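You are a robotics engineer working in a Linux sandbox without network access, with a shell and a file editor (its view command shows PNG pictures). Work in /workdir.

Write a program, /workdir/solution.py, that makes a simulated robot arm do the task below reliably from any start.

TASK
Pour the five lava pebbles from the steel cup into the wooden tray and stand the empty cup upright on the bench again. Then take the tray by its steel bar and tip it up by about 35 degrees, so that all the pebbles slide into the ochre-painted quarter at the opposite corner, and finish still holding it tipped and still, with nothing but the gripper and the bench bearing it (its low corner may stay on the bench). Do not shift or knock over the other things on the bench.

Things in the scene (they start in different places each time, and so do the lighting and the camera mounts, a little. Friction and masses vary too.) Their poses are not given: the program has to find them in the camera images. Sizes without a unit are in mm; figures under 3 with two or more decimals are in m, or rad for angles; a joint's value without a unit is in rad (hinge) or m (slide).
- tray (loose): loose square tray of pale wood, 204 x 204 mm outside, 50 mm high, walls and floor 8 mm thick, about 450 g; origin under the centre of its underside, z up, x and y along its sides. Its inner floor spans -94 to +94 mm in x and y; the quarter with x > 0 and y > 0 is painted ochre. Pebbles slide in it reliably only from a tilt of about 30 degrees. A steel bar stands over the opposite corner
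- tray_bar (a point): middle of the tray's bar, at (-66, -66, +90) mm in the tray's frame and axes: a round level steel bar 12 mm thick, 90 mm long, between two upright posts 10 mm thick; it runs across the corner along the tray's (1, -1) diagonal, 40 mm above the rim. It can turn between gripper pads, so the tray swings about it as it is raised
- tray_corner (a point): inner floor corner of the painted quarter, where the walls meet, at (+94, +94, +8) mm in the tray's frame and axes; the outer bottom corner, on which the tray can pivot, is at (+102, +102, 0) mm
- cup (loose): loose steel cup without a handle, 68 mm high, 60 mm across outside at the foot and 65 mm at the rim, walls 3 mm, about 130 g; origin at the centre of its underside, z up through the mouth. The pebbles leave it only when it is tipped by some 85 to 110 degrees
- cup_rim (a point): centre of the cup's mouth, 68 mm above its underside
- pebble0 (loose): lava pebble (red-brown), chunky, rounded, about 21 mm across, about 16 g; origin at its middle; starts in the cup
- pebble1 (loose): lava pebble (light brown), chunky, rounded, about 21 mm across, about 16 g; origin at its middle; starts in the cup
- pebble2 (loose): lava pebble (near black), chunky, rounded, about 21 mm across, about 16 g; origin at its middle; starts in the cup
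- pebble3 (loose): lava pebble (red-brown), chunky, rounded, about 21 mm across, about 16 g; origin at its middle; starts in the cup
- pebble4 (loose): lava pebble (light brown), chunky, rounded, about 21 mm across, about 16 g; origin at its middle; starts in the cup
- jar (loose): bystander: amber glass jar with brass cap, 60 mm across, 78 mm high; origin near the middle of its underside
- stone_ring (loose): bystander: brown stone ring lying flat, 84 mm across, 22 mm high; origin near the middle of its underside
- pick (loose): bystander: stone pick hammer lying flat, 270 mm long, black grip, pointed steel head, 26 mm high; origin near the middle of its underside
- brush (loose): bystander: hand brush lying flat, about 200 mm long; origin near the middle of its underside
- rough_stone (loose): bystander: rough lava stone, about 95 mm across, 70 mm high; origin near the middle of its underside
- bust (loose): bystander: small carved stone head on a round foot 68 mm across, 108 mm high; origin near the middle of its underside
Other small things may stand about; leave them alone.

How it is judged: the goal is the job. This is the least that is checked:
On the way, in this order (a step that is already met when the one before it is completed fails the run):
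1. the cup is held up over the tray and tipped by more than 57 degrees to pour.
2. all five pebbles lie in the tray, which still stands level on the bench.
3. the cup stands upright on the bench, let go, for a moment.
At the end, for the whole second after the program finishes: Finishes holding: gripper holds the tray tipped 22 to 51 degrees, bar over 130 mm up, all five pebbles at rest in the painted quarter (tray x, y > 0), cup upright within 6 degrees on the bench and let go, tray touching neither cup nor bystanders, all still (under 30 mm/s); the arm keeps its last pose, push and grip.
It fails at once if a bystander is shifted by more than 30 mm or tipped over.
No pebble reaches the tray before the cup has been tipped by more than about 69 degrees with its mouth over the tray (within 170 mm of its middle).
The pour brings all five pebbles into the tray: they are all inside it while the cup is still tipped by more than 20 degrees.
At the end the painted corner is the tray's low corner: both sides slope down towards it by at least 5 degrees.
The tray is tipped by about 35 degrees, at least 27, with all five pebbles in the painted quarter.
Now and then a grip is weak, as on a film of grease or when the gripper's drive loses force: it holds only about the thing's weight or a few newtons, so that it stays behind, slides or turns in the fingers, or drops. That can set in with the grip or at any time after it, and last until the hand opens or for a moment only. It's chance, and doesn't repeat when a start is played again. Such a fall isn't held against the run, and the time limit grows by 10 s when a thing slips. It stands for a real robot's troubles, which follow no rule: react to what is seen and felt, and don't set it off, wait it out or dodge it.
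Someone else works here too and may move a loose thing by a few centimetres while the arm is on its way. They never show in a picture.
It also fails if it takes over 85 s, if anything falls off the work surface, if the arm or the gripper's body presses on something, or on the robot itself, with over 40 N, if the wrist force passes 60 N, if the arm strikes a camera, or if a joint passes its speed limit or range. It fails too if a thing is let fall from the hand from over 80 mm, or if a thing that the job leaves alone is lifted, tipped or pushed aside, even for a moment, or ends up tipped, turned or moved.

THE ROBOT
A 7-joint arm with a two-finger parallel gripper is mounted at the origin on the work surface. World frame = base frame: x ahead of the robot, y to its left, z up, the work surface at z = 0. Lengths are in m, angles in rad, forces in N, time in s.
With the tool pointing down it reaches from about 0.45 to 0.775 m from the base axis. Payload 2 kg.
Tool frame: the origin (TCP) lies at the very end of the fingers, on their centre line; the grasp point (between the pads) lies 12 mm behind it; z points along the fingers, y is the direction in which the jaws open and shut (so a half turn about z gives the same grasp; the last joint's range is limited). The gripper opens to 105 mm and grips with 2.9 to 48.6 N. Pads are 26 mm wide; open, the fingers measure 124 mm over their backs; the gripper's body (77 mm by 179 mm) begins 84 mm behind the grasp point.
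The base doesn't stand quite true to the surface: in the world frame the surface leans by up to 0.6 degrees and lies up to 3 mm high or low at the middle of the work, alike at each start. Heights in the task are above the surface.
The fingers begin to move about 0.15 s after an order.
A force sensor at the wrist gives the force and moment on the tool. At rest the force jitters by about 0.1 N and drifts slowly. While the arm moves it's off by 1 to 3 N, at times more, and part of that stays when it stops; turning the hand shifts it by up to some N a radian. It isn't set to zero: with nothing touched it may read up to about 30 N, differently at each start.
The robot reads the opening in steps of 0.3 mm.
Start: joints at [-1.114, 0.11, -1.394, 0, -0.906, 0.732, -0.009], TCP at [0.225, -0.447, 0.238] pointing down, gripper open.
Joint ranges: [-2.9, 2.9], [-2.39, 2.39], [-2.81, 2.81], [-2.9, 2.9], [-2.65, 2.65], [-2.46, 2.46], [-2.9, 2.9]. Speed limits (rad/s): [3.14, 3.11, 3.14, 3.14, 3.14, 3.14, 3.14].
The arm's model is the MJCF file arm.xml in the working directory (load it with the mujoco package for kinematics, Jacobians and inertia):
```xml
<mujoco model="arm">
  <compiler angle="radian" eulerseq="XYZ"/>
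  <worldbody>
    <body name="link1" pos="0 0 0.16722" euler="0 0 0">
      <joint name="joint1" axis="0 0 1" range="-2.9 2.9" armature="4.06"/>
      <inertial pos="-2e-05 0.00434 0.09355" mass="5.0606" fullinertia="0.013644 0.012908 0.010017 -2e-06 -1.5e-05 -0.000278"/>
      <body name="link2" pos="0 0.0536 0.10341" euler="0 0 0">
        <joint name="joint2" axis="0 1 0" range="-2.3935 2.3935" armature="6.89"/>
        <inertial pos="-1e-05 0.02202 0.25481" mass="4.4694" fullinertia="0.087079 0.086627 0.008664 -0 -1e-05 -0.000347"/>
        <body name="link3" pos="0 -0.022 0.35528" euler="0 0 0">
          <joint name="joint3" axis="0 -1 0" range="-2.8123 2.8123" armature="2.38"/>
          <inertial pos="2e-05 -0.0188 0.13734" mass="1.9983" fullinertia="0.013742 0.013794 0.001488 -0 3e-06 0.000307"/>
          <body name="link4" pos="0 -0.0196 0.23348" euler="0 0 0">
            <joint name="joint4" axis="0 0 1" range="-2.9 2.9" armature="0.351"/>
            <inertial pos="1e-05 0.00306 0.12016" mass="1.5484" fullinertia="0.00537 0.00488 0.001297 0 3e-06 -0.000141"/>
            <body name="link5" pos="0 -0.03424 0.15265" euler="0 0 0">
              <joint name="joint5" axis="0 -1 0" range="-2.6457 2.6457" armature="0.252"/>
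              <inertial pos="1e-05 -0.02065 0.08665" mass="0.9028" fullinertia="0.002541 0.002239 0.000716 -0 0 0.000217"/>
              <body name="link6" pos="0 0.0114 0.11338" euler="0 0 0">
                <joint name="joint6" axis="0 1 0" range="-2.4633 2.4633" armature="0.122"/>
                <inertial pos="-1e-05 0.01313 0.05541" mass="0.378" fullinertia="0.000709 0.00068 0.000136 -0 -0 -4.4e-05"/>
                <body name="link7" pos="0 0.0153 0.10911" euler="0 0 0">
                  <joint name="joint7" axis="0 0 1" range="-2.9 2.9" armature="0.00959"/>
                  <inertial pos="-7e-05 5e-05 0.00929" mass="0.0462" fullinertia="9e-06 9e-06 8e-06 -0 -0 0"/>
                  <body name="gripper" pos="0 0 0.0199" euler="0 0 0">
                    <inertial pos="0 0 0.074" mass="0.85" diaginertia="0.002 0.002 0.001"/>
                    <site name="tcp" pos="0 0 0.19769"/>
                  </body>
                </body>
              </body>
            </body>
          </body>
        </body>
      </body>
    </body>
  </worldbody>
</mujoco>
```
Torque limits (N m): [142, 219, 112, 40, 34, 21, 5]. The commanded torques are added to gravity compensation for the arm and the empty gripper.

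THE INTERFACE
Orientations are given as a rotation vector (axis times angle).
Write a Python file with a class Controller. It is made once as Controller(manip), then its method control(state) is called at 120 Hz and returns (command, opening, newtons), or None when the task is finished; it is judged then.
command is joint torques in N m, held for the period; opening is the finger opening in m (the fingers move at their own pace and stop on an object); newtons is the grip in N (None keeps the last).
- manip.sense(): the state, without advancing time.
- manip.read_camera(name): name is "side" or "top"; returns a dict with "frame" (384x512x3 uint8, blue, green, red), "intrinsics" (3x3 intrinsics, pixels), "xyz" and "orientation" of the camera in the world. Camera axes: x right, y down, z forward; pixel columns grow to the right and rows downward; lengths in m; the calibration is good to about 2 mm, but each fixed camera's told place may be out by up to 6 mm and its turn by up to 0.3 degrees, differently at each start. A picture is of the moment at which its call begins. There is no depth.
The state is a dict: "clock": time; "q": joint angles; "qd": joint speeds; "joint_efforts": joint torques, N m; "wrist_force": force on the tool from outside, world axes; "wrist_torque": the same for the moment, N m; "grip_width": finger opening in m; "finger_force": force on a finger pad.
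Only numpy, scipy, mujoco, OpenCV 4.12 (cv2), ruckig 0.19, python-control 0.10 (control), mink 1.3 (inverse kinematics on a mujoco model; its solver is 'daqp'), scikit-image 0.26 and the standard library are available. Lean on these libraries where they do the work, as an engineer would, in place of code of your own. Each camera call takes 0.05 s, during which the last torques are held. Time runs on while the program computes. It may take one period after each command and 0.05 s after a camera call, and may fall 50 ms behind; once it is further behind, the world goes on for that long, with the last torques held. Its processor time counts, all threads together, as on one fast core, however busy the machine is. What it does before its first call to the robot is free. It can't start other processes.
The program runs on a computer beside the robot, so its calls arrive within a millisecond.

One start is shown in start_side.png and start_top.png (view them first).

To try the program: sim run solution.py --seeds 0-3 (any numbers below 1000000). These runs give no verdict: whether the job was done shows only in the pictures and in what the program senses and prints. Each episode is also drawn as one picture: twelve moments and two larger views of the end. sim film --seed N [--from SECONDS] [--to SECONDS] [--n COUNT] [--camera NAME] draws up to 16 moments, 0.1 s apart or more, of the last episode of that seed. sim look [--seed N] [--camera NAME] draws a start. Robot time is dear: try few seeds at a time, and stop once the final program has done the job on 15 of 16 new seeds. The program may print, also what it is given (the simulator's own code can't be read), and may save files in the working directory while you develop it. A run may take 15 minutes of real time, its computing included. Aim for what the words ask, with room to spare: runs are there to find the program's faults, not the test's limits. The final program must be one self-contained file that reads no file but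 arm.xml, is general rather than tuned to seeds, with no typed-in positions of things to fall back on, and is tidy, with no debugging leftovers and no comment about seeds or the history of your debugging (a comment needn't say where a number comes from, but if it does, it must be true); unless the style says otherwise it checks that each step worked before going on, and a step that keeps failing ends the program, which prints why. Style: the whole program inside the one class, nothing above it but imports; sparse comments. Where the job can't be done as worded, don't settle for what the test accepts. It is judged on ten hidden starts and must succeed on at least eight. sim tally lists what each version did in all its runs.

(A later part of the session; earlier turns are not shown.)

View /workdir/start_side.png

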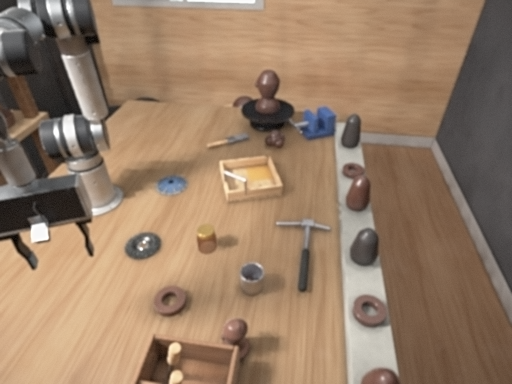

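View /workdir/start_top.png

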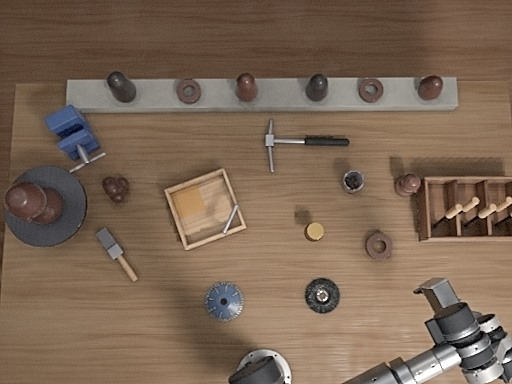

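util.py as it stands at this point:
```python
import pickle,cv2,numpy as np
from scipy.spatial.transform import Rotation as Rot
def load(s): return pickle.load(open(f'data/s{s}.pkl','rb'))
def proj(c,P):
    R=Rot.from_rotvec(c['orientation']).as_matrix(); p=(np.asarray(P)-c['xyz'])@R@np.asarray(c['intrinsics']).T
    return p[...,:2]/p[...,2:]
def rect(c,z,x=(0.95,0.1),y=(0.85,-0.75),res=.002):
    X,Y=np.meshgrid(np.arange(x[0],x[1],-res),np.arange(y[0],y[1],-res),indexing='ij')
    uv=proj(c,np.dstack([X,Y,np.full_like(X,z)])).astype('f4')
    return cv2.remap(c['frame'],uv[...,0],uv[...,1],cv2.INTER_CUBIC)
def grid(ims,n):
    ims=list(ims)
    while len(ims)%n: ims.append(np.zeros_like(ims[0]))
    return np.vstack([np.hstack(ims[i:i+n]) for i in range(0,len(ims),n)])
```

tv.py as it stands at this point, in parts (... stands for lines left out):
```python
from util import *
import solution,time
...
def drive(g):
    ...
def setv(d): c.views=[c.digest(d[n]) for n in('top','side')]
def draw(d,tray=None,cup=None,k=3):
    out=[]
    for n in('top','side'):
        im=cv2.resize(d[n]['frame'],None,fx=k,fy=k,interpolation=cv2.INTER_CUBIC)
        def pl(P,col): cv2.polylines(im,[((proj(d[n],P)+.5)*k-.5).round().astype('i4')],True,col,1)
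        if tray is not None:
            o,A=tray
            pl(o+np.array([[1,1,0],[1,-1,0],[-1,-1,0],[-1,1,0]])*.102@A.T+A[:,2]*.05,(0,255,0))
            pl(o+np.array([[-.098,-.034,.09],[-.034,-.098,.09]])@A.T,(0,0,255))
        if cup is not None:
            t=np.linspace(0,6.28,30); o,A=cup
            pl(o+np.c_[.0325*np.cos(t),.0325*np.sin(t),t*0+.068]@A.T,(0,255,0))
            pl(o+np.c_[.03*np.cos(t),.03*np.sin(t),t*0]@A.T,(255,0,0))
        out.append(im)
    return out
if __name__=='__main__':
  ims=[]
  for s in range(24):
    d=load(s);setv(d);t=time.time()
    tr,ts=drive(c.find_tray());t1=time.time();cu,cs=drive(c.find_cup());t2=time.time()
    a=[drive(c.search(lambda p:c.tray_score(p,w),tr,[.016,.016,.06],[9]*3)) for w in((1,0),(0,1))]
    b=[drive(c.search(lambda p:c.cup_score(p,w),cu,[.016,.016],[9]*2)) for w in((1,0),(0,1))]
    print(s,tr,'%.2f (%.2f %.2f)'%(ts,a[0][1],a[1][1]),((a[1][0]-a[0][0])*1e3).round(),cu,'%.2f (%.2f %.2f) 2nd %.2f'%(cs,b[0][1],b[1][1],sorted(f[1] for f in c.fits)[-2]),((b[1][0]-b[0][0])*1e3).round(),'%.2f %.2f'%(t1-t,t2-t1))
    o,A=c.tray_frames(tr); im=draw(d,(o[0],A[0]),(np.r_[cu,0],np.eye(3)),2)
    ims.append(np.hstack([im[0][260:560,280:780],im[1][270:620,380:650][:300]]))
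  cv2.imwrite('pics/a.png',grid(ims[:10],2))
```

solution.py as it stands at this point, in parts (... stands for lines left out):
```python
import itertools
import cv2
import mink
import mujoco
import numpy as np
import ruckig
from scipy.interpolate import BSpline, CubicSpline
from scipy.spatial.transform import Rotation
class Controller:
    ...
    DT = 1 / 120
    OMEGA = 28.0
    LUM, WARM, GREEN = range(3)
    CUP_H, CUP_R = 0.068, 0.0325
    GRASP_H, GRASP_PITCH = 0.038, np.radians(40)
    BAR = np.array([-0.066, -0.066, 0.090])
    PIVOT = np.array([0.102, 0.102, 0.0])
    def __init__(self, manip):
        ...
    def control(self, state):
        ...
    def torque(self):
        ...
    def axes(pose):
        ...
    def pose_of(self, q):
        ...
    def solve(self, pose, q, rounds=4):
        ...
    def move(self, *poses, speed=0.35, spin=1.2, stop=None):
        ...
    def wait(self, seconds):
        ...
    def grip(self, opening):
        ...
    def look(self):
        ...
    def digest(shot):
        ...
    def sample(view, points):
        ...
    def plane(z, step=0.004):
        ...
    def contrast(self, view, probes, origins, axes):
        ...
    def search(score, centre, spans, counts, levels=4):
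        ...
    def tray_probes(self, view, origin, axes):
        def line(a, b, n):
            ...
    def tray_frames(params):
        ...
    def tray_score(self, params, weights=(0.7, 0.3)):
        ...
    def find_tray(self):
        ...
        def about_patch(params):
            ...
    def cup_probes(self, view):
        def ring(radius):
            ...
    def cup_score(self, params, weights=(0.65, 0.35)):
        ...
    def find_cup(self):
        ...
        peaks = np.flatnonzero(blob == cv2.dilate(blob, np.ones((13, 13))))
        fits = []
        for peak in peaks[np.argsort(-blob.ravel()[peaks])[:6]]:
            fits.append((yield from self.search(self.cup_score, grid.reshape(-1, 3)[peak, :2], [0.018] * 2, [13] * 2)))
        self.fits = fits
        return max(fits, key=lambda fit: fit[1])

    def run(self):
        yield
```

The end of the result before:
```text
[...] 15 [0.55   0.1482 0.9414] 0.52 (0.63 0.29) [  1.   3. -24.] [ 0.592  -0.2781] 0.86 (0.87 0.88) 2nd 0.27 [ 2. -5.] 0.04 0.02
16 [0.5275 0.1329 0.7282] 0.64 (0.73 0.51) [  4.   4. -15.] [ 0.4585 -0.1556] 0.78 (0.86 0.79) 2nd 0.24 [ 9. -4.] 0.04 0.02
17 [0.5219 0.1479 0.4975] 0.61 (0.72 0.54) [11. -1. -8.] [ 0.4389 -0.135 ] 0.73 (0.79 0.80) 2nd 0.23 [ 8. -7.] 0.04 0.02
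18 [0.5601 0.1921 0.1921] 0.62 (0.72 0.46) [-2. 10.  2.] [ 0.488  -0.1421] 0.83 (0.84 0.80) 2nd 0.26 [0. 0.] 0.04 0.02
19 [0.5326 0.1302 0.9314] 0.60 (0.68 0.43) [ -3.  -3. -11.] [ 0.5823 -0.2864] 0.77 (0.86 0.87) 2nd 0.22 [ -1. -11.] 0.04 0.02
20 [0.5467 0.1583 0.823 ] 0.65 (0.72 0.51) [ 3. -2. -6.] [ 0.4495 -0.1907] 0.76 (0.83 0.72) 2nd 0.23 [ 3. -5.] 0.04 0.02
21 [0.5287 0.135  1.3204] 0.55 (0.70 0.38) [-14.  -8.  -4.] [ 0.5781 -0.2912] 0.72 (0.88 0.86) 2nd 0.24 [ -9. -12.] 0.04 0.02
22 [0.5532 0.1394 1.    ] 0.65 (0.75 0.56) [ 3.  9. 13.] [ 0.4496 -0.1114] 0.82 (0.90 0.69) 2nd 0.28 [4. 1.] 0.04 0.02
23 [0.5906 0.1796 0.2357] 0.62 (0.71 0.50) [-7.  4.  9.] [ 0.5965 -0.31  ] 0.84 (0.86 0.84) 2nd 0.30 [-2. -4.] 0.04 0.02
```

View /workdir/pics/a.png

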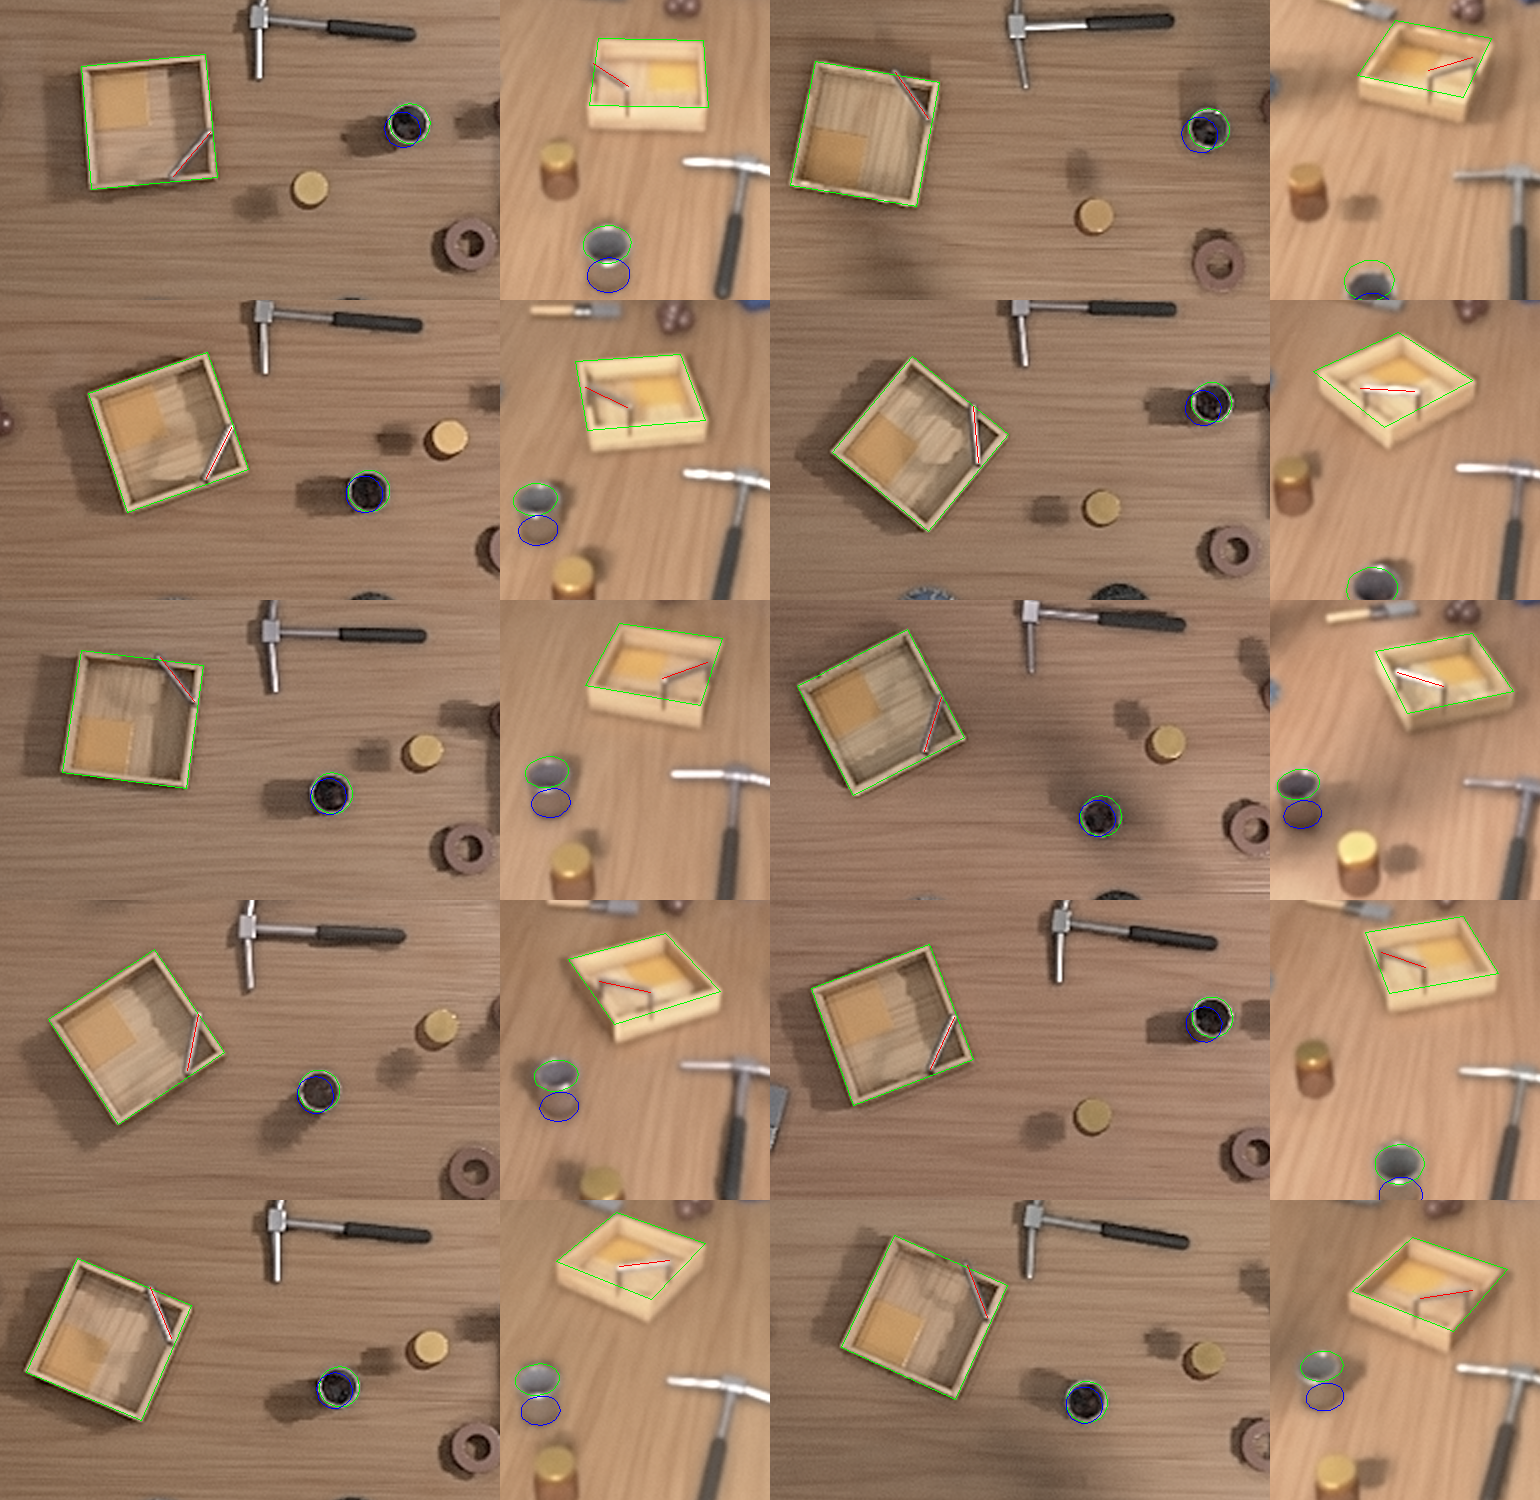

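```bash
cd /workdir; python - <<'E'
s=open('solution.py').read()
i=s.index('    def run(self):')
s=s[:i]+'''    def clear_heading(self, cup):
        """The heading at which the hand stays furthest from tall things."""
        grid = self.plane(0.07)
        tall = np.linalg.norm(grid[..., :2] - cup, axis=2) > 0.05
        for view in self.views:
            image = cv2.GaussianBlur(self.sample(view, grid), (0, 0), 1)
            tall &= (np.abs(image[..., self.WARM]) > 0.17) | (np.abs(image[..., self.GREEN]) > 0.028)
        self.tall = tall
        things = grid[cv2.morphologyEx(tall.astype(np.uint8), cv2.MORPH_OPEN, np.ones((3, 3))) > 0][:, :2] - cup
        best = []
        for turn in np.radians(np.arange(35, 101, 5)):
            heading = np.arctan2(cup[1], cup[0]) + turn
            back, aside = (things @ Rotation.from_rotvec([0, 0, heading + np.pi]).as_matrix()[:2, :2]).T
            gap = np.hypot((np.abs(back - 0.06) - 0.06).clip(0), (np.abs(aside) - 0.09).clip(0))
            best.append((gap.min(initial=0.045) - 0.01 * abs(turn - 1.1), heading))
        return max(best)[1]

    def run(self):
        yield from self.look()
        tray, _ = yield from self.find_tray()
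        cup, _ = yield from self.find_cup()
        a, _ = yield from self.search(lambda p: self.cup_score(p, (1, 0)), cup, [0.02] * 2, [11] * 2)
        b, _ = yield from self.search(lambda p: self.cup_score(p, (0, 1)), cup, [0.02] * 2, [11] * 2)
        cup = 0.55 * a + 0.45 * b
        heading = self.clear_heading(cup)
        print('cup', cup, 'heading', np.degrees(heading), 'tray', tray)
        grasp = np.r_[cup, self.GRASP_H, heading, 0, self.GRASP_PITCH]
        back = np.r_[-0.1 * self.axes(grasp)[:, 2], 0, 0, 0]
        up = np.array([0, 0, 1, 0, 0, 0])
        yield from self.move(grasp + back + 0.1 * up, grasp + back)
        yield from self.look()
        a2, sc = yield from self.search(lambda p: self.cup_score(p, (1, 0)), a, [0.06] * 2, [31] * 2)
        print('moved', a2 - a, sc)
        grasp[:2] += a2 - a
        yield from self.move(grasp + back, grasp, speed=0.15)
        yield from self.grip(0.0)
        yield from self.look()
        yield from self.move(grasp + 0.115 * up, speed=0.2)
        yield from self.look()
        tray, sc = yield from self.find_tray()
        print('tray', tray, sc)
        diag = np.array([np.cos(tray[2] + np.pi / 4), np.sin(tray[2] + np.pi / 4)])
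        way = np.arctan2(tray[1], tray[0]) + np.pi / 2
        pour = np.r_[tray[:2] + 0.02 * diag - 0.012 * np.array([np.cos(way), np.sin(way)]), 0.105, way, 0, self.GRASP_PITCH]
        yield from self.move(pour + 0.05 * up)
        yield from self.look()
        tip = np.radians([0, 0, 0, 0, 0, -1])
        yield from self.move(pour + 20 * tip, pour + 70 * tip)
        yield from self.look()
        yield from self.move(pour + 120 * tip, spin=0.6)
        yield from self.wait(0.4)
        yield from self.look()
        yield from self.move(pour + 40 * tip, pour + 0.05 * up)
        yield from self.move(grasp + 0.115 * up)
        yield from self.look()
        yield from self.move(grasp + 0.015 * up, speed=0.2)
        yield from self.wait(0.2)
        f0 = self.state["wrist_force"][2]
        yield from self.move(grasp - 0.01 * up, speed=0.02, stop=lambda: self.state["wrist_force"][2] - f0 > 4)
        print('down', self.pose[2] - grasp[2])
        yield from self.grip(0.105)
        yield from self.move(grasp + back, speed=0.2)
        yield from self.look()
        tray, sc = yield from self.find_tray()
        print('tray', tray, sc)
        (origin,), (axes,) = self.tray_frames(tray)
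        self.opening = 0.06
        hold = np.r_[origin + axes @ self.BAR, tray[2] - np.pi / 4, np.radians(15), 0]
        back = np.r_[-0.07 * self.axes(hold)[:, 2], 0, 0, 0]
        yield from self.move(self.pose + 0.1 * up, hold + back + 0.1 * up, hold + back)
        yield from self.look()
        tray, sc = yield from self.search(self.tray_score, tray, [0.05, 0.05, 0.3], [15, 15, 13])
        print('tray', tray, sc)
        (origin,), (axes,) = self.tray_frames(tray)
        hold = np.r_[origin + axes @ self.BAR, tray[2] - np.pi / 4, np.radians(15), 0]
        yield from self.move(hold + back, hold, speed=0.12)
        yield from self.grip(0.0)
        yield from self.look()
        pivot, hinge = origin + axes @ self.PIVOT, axes @ [-1, 1, 0] / np.sqrt(2)

        def tipped(angle):
            return np.r_[pivot + Rotation.from_rotvec(hinge * angle).apply(hold[:3] - pivot), hold[3], hold[4] - angle, 0]

        yield from self.move(*[tipped(a) for a in np.radians(np.linspace(0, 36, 9)[1:])], speed=0.1)
        yield from self.wait(1)
        yield from self.look()
'''
open('solution.py','w').write(s)
E
cat > mkdev.py <<'E'
import sys
s=open('solution.py').read()
s+='''

import pickle, hashlib
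_Base = Controller
class _Tap:
    def __init__(s, m, c): s.m, s.c = m, c
    def read_camera(s, n):
        r = s.m.read_camera(n)
        if n == "top": s.c.shots.append({"t": s.c.state["clock"], "pose": s.c.pose.copy(), "q": s.c.state["q"].copy(), "w": s.c.state["grip_width"]})
        s.c.shots[-1][n] = r
        return r
class Controller(_Base):
    def __init__(s, m):
        np.set_printoptions(precision=4, suppress=True)
        s.shots, s.log = [], []
        _Base.__init__(s, _Tap(m, s))
        s.saved = 0
    def control(s, st):
        r = _Base.control(s, st)
        s.log.append(np.r_[st["clock"], st["q"], s.ref[0], st["wrist_force"], st["wrist_torque"], st["grip_width"], st["finger_force"], s.pose, st["qd"]])
        if r is None:
            h = hashlib.md5(np.asarray(s.shots[0]["top"]["xyz"]).tobytes()).hexdigest()[:6]
            pickle.dump((s.shots, np.array(s.log)), open(f"/workdir/data/run_{h}.pkl", "wb"))
            print("LOG", h)
        return r
'''
open('dev.py','w').write(s)
E
cat > go.sh <<'E'
python mkdev.py; sim run dev.py --seeds $1 | tee last.log
python - <<'P'
import re,os
for blk in re.split(r'(?m)^seed ',open('last.log').read())[1:]:
    m=re.search(r'LOG (\w+)',blk)
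    if m: os.rename(f'data/run_{m[1]}.pkl',f'data/r{blk.split(":")[0]}.pkl')
P
E
time sh go.sh 0-1; ls pics
```

```text
seed 0: ran (33.62 s)
  peaks (forces smoothed over 0.04 s; joint_speed as a share of its limit): {'wrist_N': 6.29, 'joint_speed': 0.55}
  printed:
    cup [ 0.5822 -0.2778] heading 34.489590878887824 tray [0.5843 0.1441 0.1098]
    moved [ 0.0005 -0.0005] 0.8855856
    tray [0.5843 0.1441 0.1098] 0.6313399
    down -0.00033089265522263933
    tray [0.5843 0.1447 0.1098] 0.643379
    tray [0.5843 0.1447 0.1036] 0.56756103
    LOG 725d7e
seed 1: ran (34.48 s)
  peaks (forces smoothed over 0.04 s; joint_speed as a share of its limit): {'wrist_N': 3.74, 'joint_speed': 0.46}
  printed:
    cup [ 0.5814 -0.335 ] heading 5.047520451077315 tray [0.5656 0.2205 1.4163]
    moved [ 0.0005 -0.0005] 0.84201825
    tray [0.5653 0.2204 1.4152] 0.62919265
    down 0.0006689481701179847
    tray [0.5649 0.2208 1.4177] 0.62639284
    tray [0.5658 0.2199 1.4177] 0.53037286
    LOG fd05d5
seed 0 drawn, picture: /workdir/pics/film_30_0.png
seed 1 drawn, picture: /workdir/pics/film_30_1.png
2 run
a.png
b.png
film_30_0.png
film_30_1.png
look_1.png
m_side0.png
m_side1.png
m_top0.png
m_top1.png

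real	0m47.393s
user	0m0.053s
sys	0m0.009s
```

View /workdir/pics/film_30_0.png

```bash
cd /workdir; cat > show.py <<'E'
from util import *
import sys
def shots(s): return pickle.load(open(f'data/r{s}.pkl','rb'))
def sheet(s,idx=None,out='pics/a.png'):
    S,L=shots(s); ims=[]
    for i,d in enumerate(S):
        if idx and i not in idx: continue
        im=np.hstack([d['top']['frame'][110:290,110:420],d['side']['frame'][120:300,150:340]]); im=cv2.resize(im,None,fx=1.9,fy=1.9,interpolation=cv2.INTER_CUBIC)
        cv2.putText(im,f"{s}:{i} t={d['t']:.1f}",(5,20),0,.7,(255,255,255),2); ims.append(im)
    cv2.imwrite(out,grid(ims,2))
def plot(s,t0=0,t1=99,out='pics/b.png'):
    S,L=shots(s); L=L[(L[:,0]>=t0)&(L[:,0]<=t1)]; t=L[:,0]; P=[]
    for name,Y in(('qerr mrad',1e3*(L[:,8:15]-L[:,1:8])),('F',L[:,15:18]-L[0,15:18]),('T',L[:,18:21]-L[0,18:21]),('width',1e3*L[:,21:22]),('ff',L[:,22:23]),('z,pitch/10',np.c_[L[:,25],L[:,28]/10])):
        im=np.full((220,1600,3),255,'u1'); lo,hi=Y.min(),Y.max()+1e-9
        for k in range(int(np.ceil(t[0])),int(t[-1])+1):
            x=int((k-t[0])/(t[-1]-t[0])*1590); cv2.line(im,(x,0),(x,220),(225,)*3); cv2.putText(im,str(k),(x,215),0,.35,(0,0,0))
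        y0=int(205-(0-lo)/(hi-lo)*190); cv2.line(im,(0,y0),(1600,y0),(200,)*3)
        for y,c in zip(Y.T,[(0,0,255),(0,160,0),(255,0,0),(0,180,220),(200,0,200),(200,200,0),(0,0,0)]):
            cv2.polylines(im,[np.c_[(t-t[0])/(t[-1]-t[0])*1590,205-(y-lo)/(hi-lo)*190].astype('i4')],False,c)
        cv2.putText(im,f'{name} {lo:.2f}..{hi:.2f}',(5,14),0,.5,(0,0,0)); P.append(im)
    cv2.imwrite(out,np.vstack(P))
if __name__=='__main__':
    sheet(sys.argv[1]); plot(sys.argv[1],*map(float,sys.argv[2:]))
E
python show.py 0
```

View /workdir/pics/a.png

View /workdir/pics/b.png

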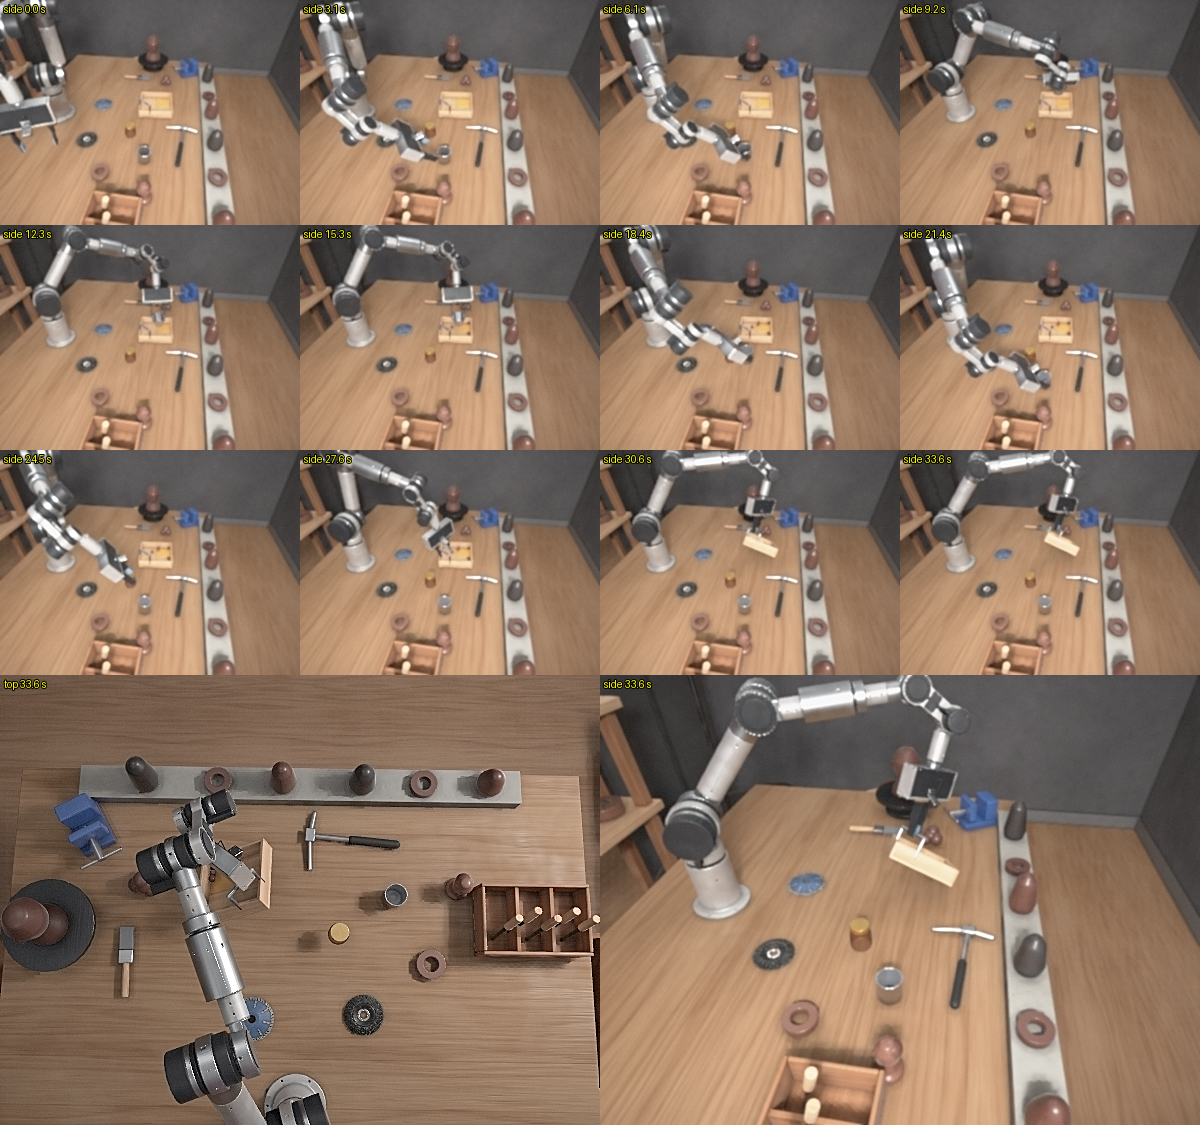

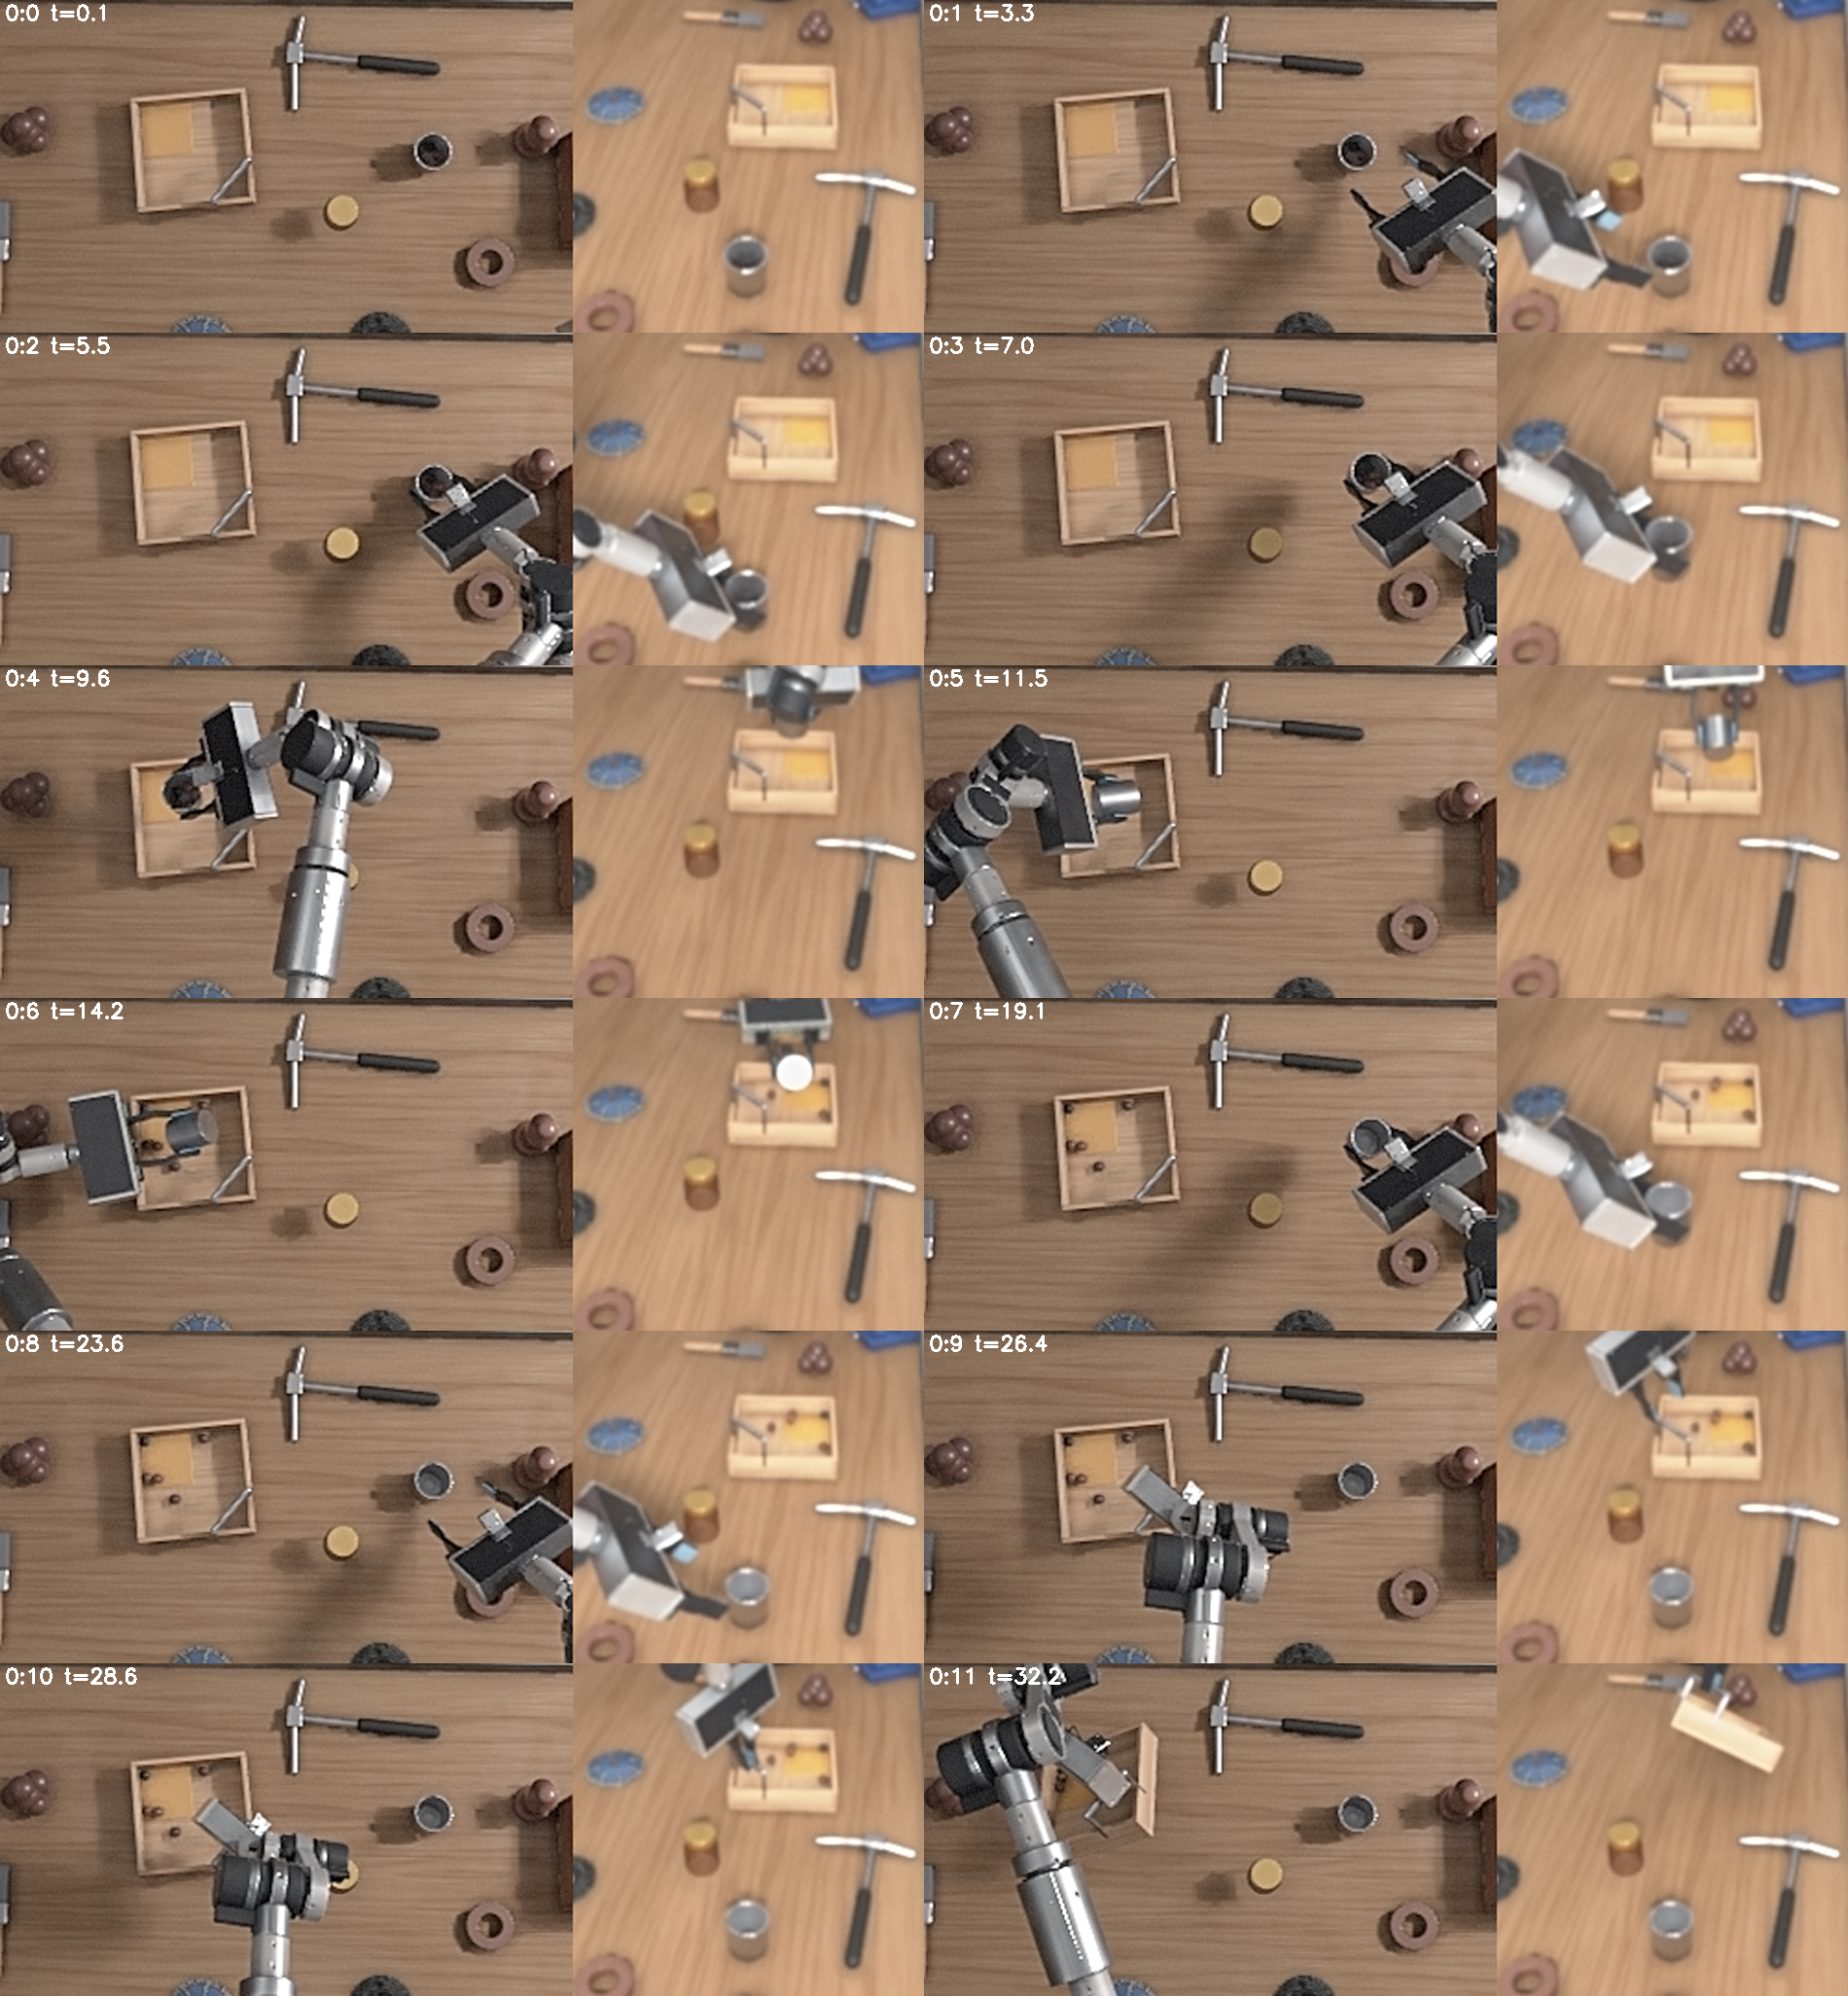

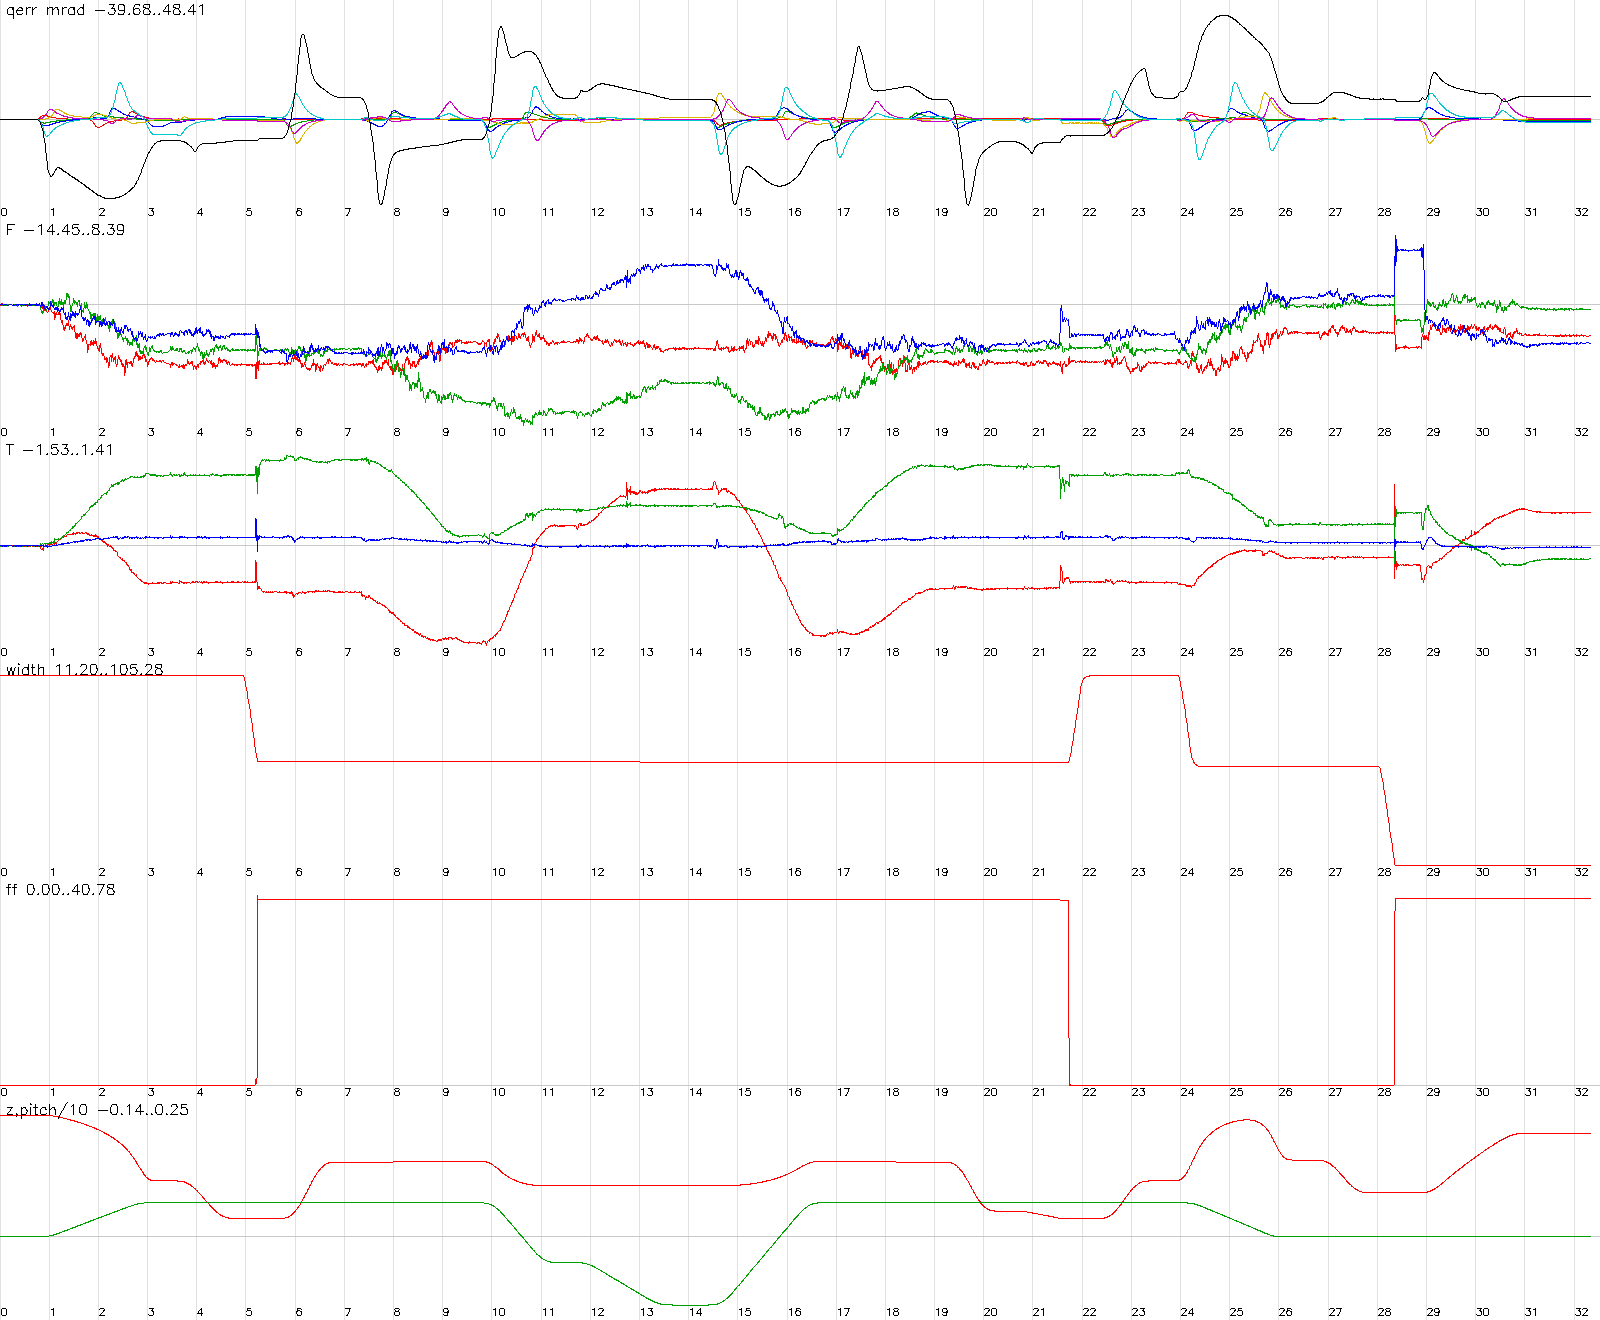

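```bash
cd /workdir; cat > tb.py <<'E'
from show import *
from tv import *
ims=[]
for s,i in((0,1),(1,1),(0,6),(1,6),(0,9),(1,9)):
    d=shots(s)[0][i]; p=c.pose_of(d['q']); A=c.axes(p)
    for n in('top','side'):
        k=7; u=proj(d[n],p[:3]-.06*A[:,2]).astype(int)
        im=cv2.resize(cv2.getRectSubPix(d[n]['frame'],(67,67),tuple(map(float,u))),None,fx=k,fy=k,interpolation=cv2.INTER_CUBIC)
        def box(lo,hi,col):
            for a in np.ndindex(2,2,2):
                for j in range(3):
                    if a[j]==0:
                        b=list(a);b[j]=1
                        P=np.array([np.where(a,hi,lo),np.where(b,hi,lo)])@A.T+p[:3]
                        cv2.polylines(im,[((proj(d[n],P)-u+33.5)*k).astype('i4')],False,col)
        box([-.0385,-.0895,-.14],[.0385,.0895,-.084],(0,255,0)); box([.035,-.013,-.1],[.07,.013,-.06],(0,0,255))
        ims.append(im)
cv2.imwrite('pics/a.png',grid(ims,4))
E
python tb.py
```

View /workdir/pics/a.png

View /workdir/pics/film_30_1.png

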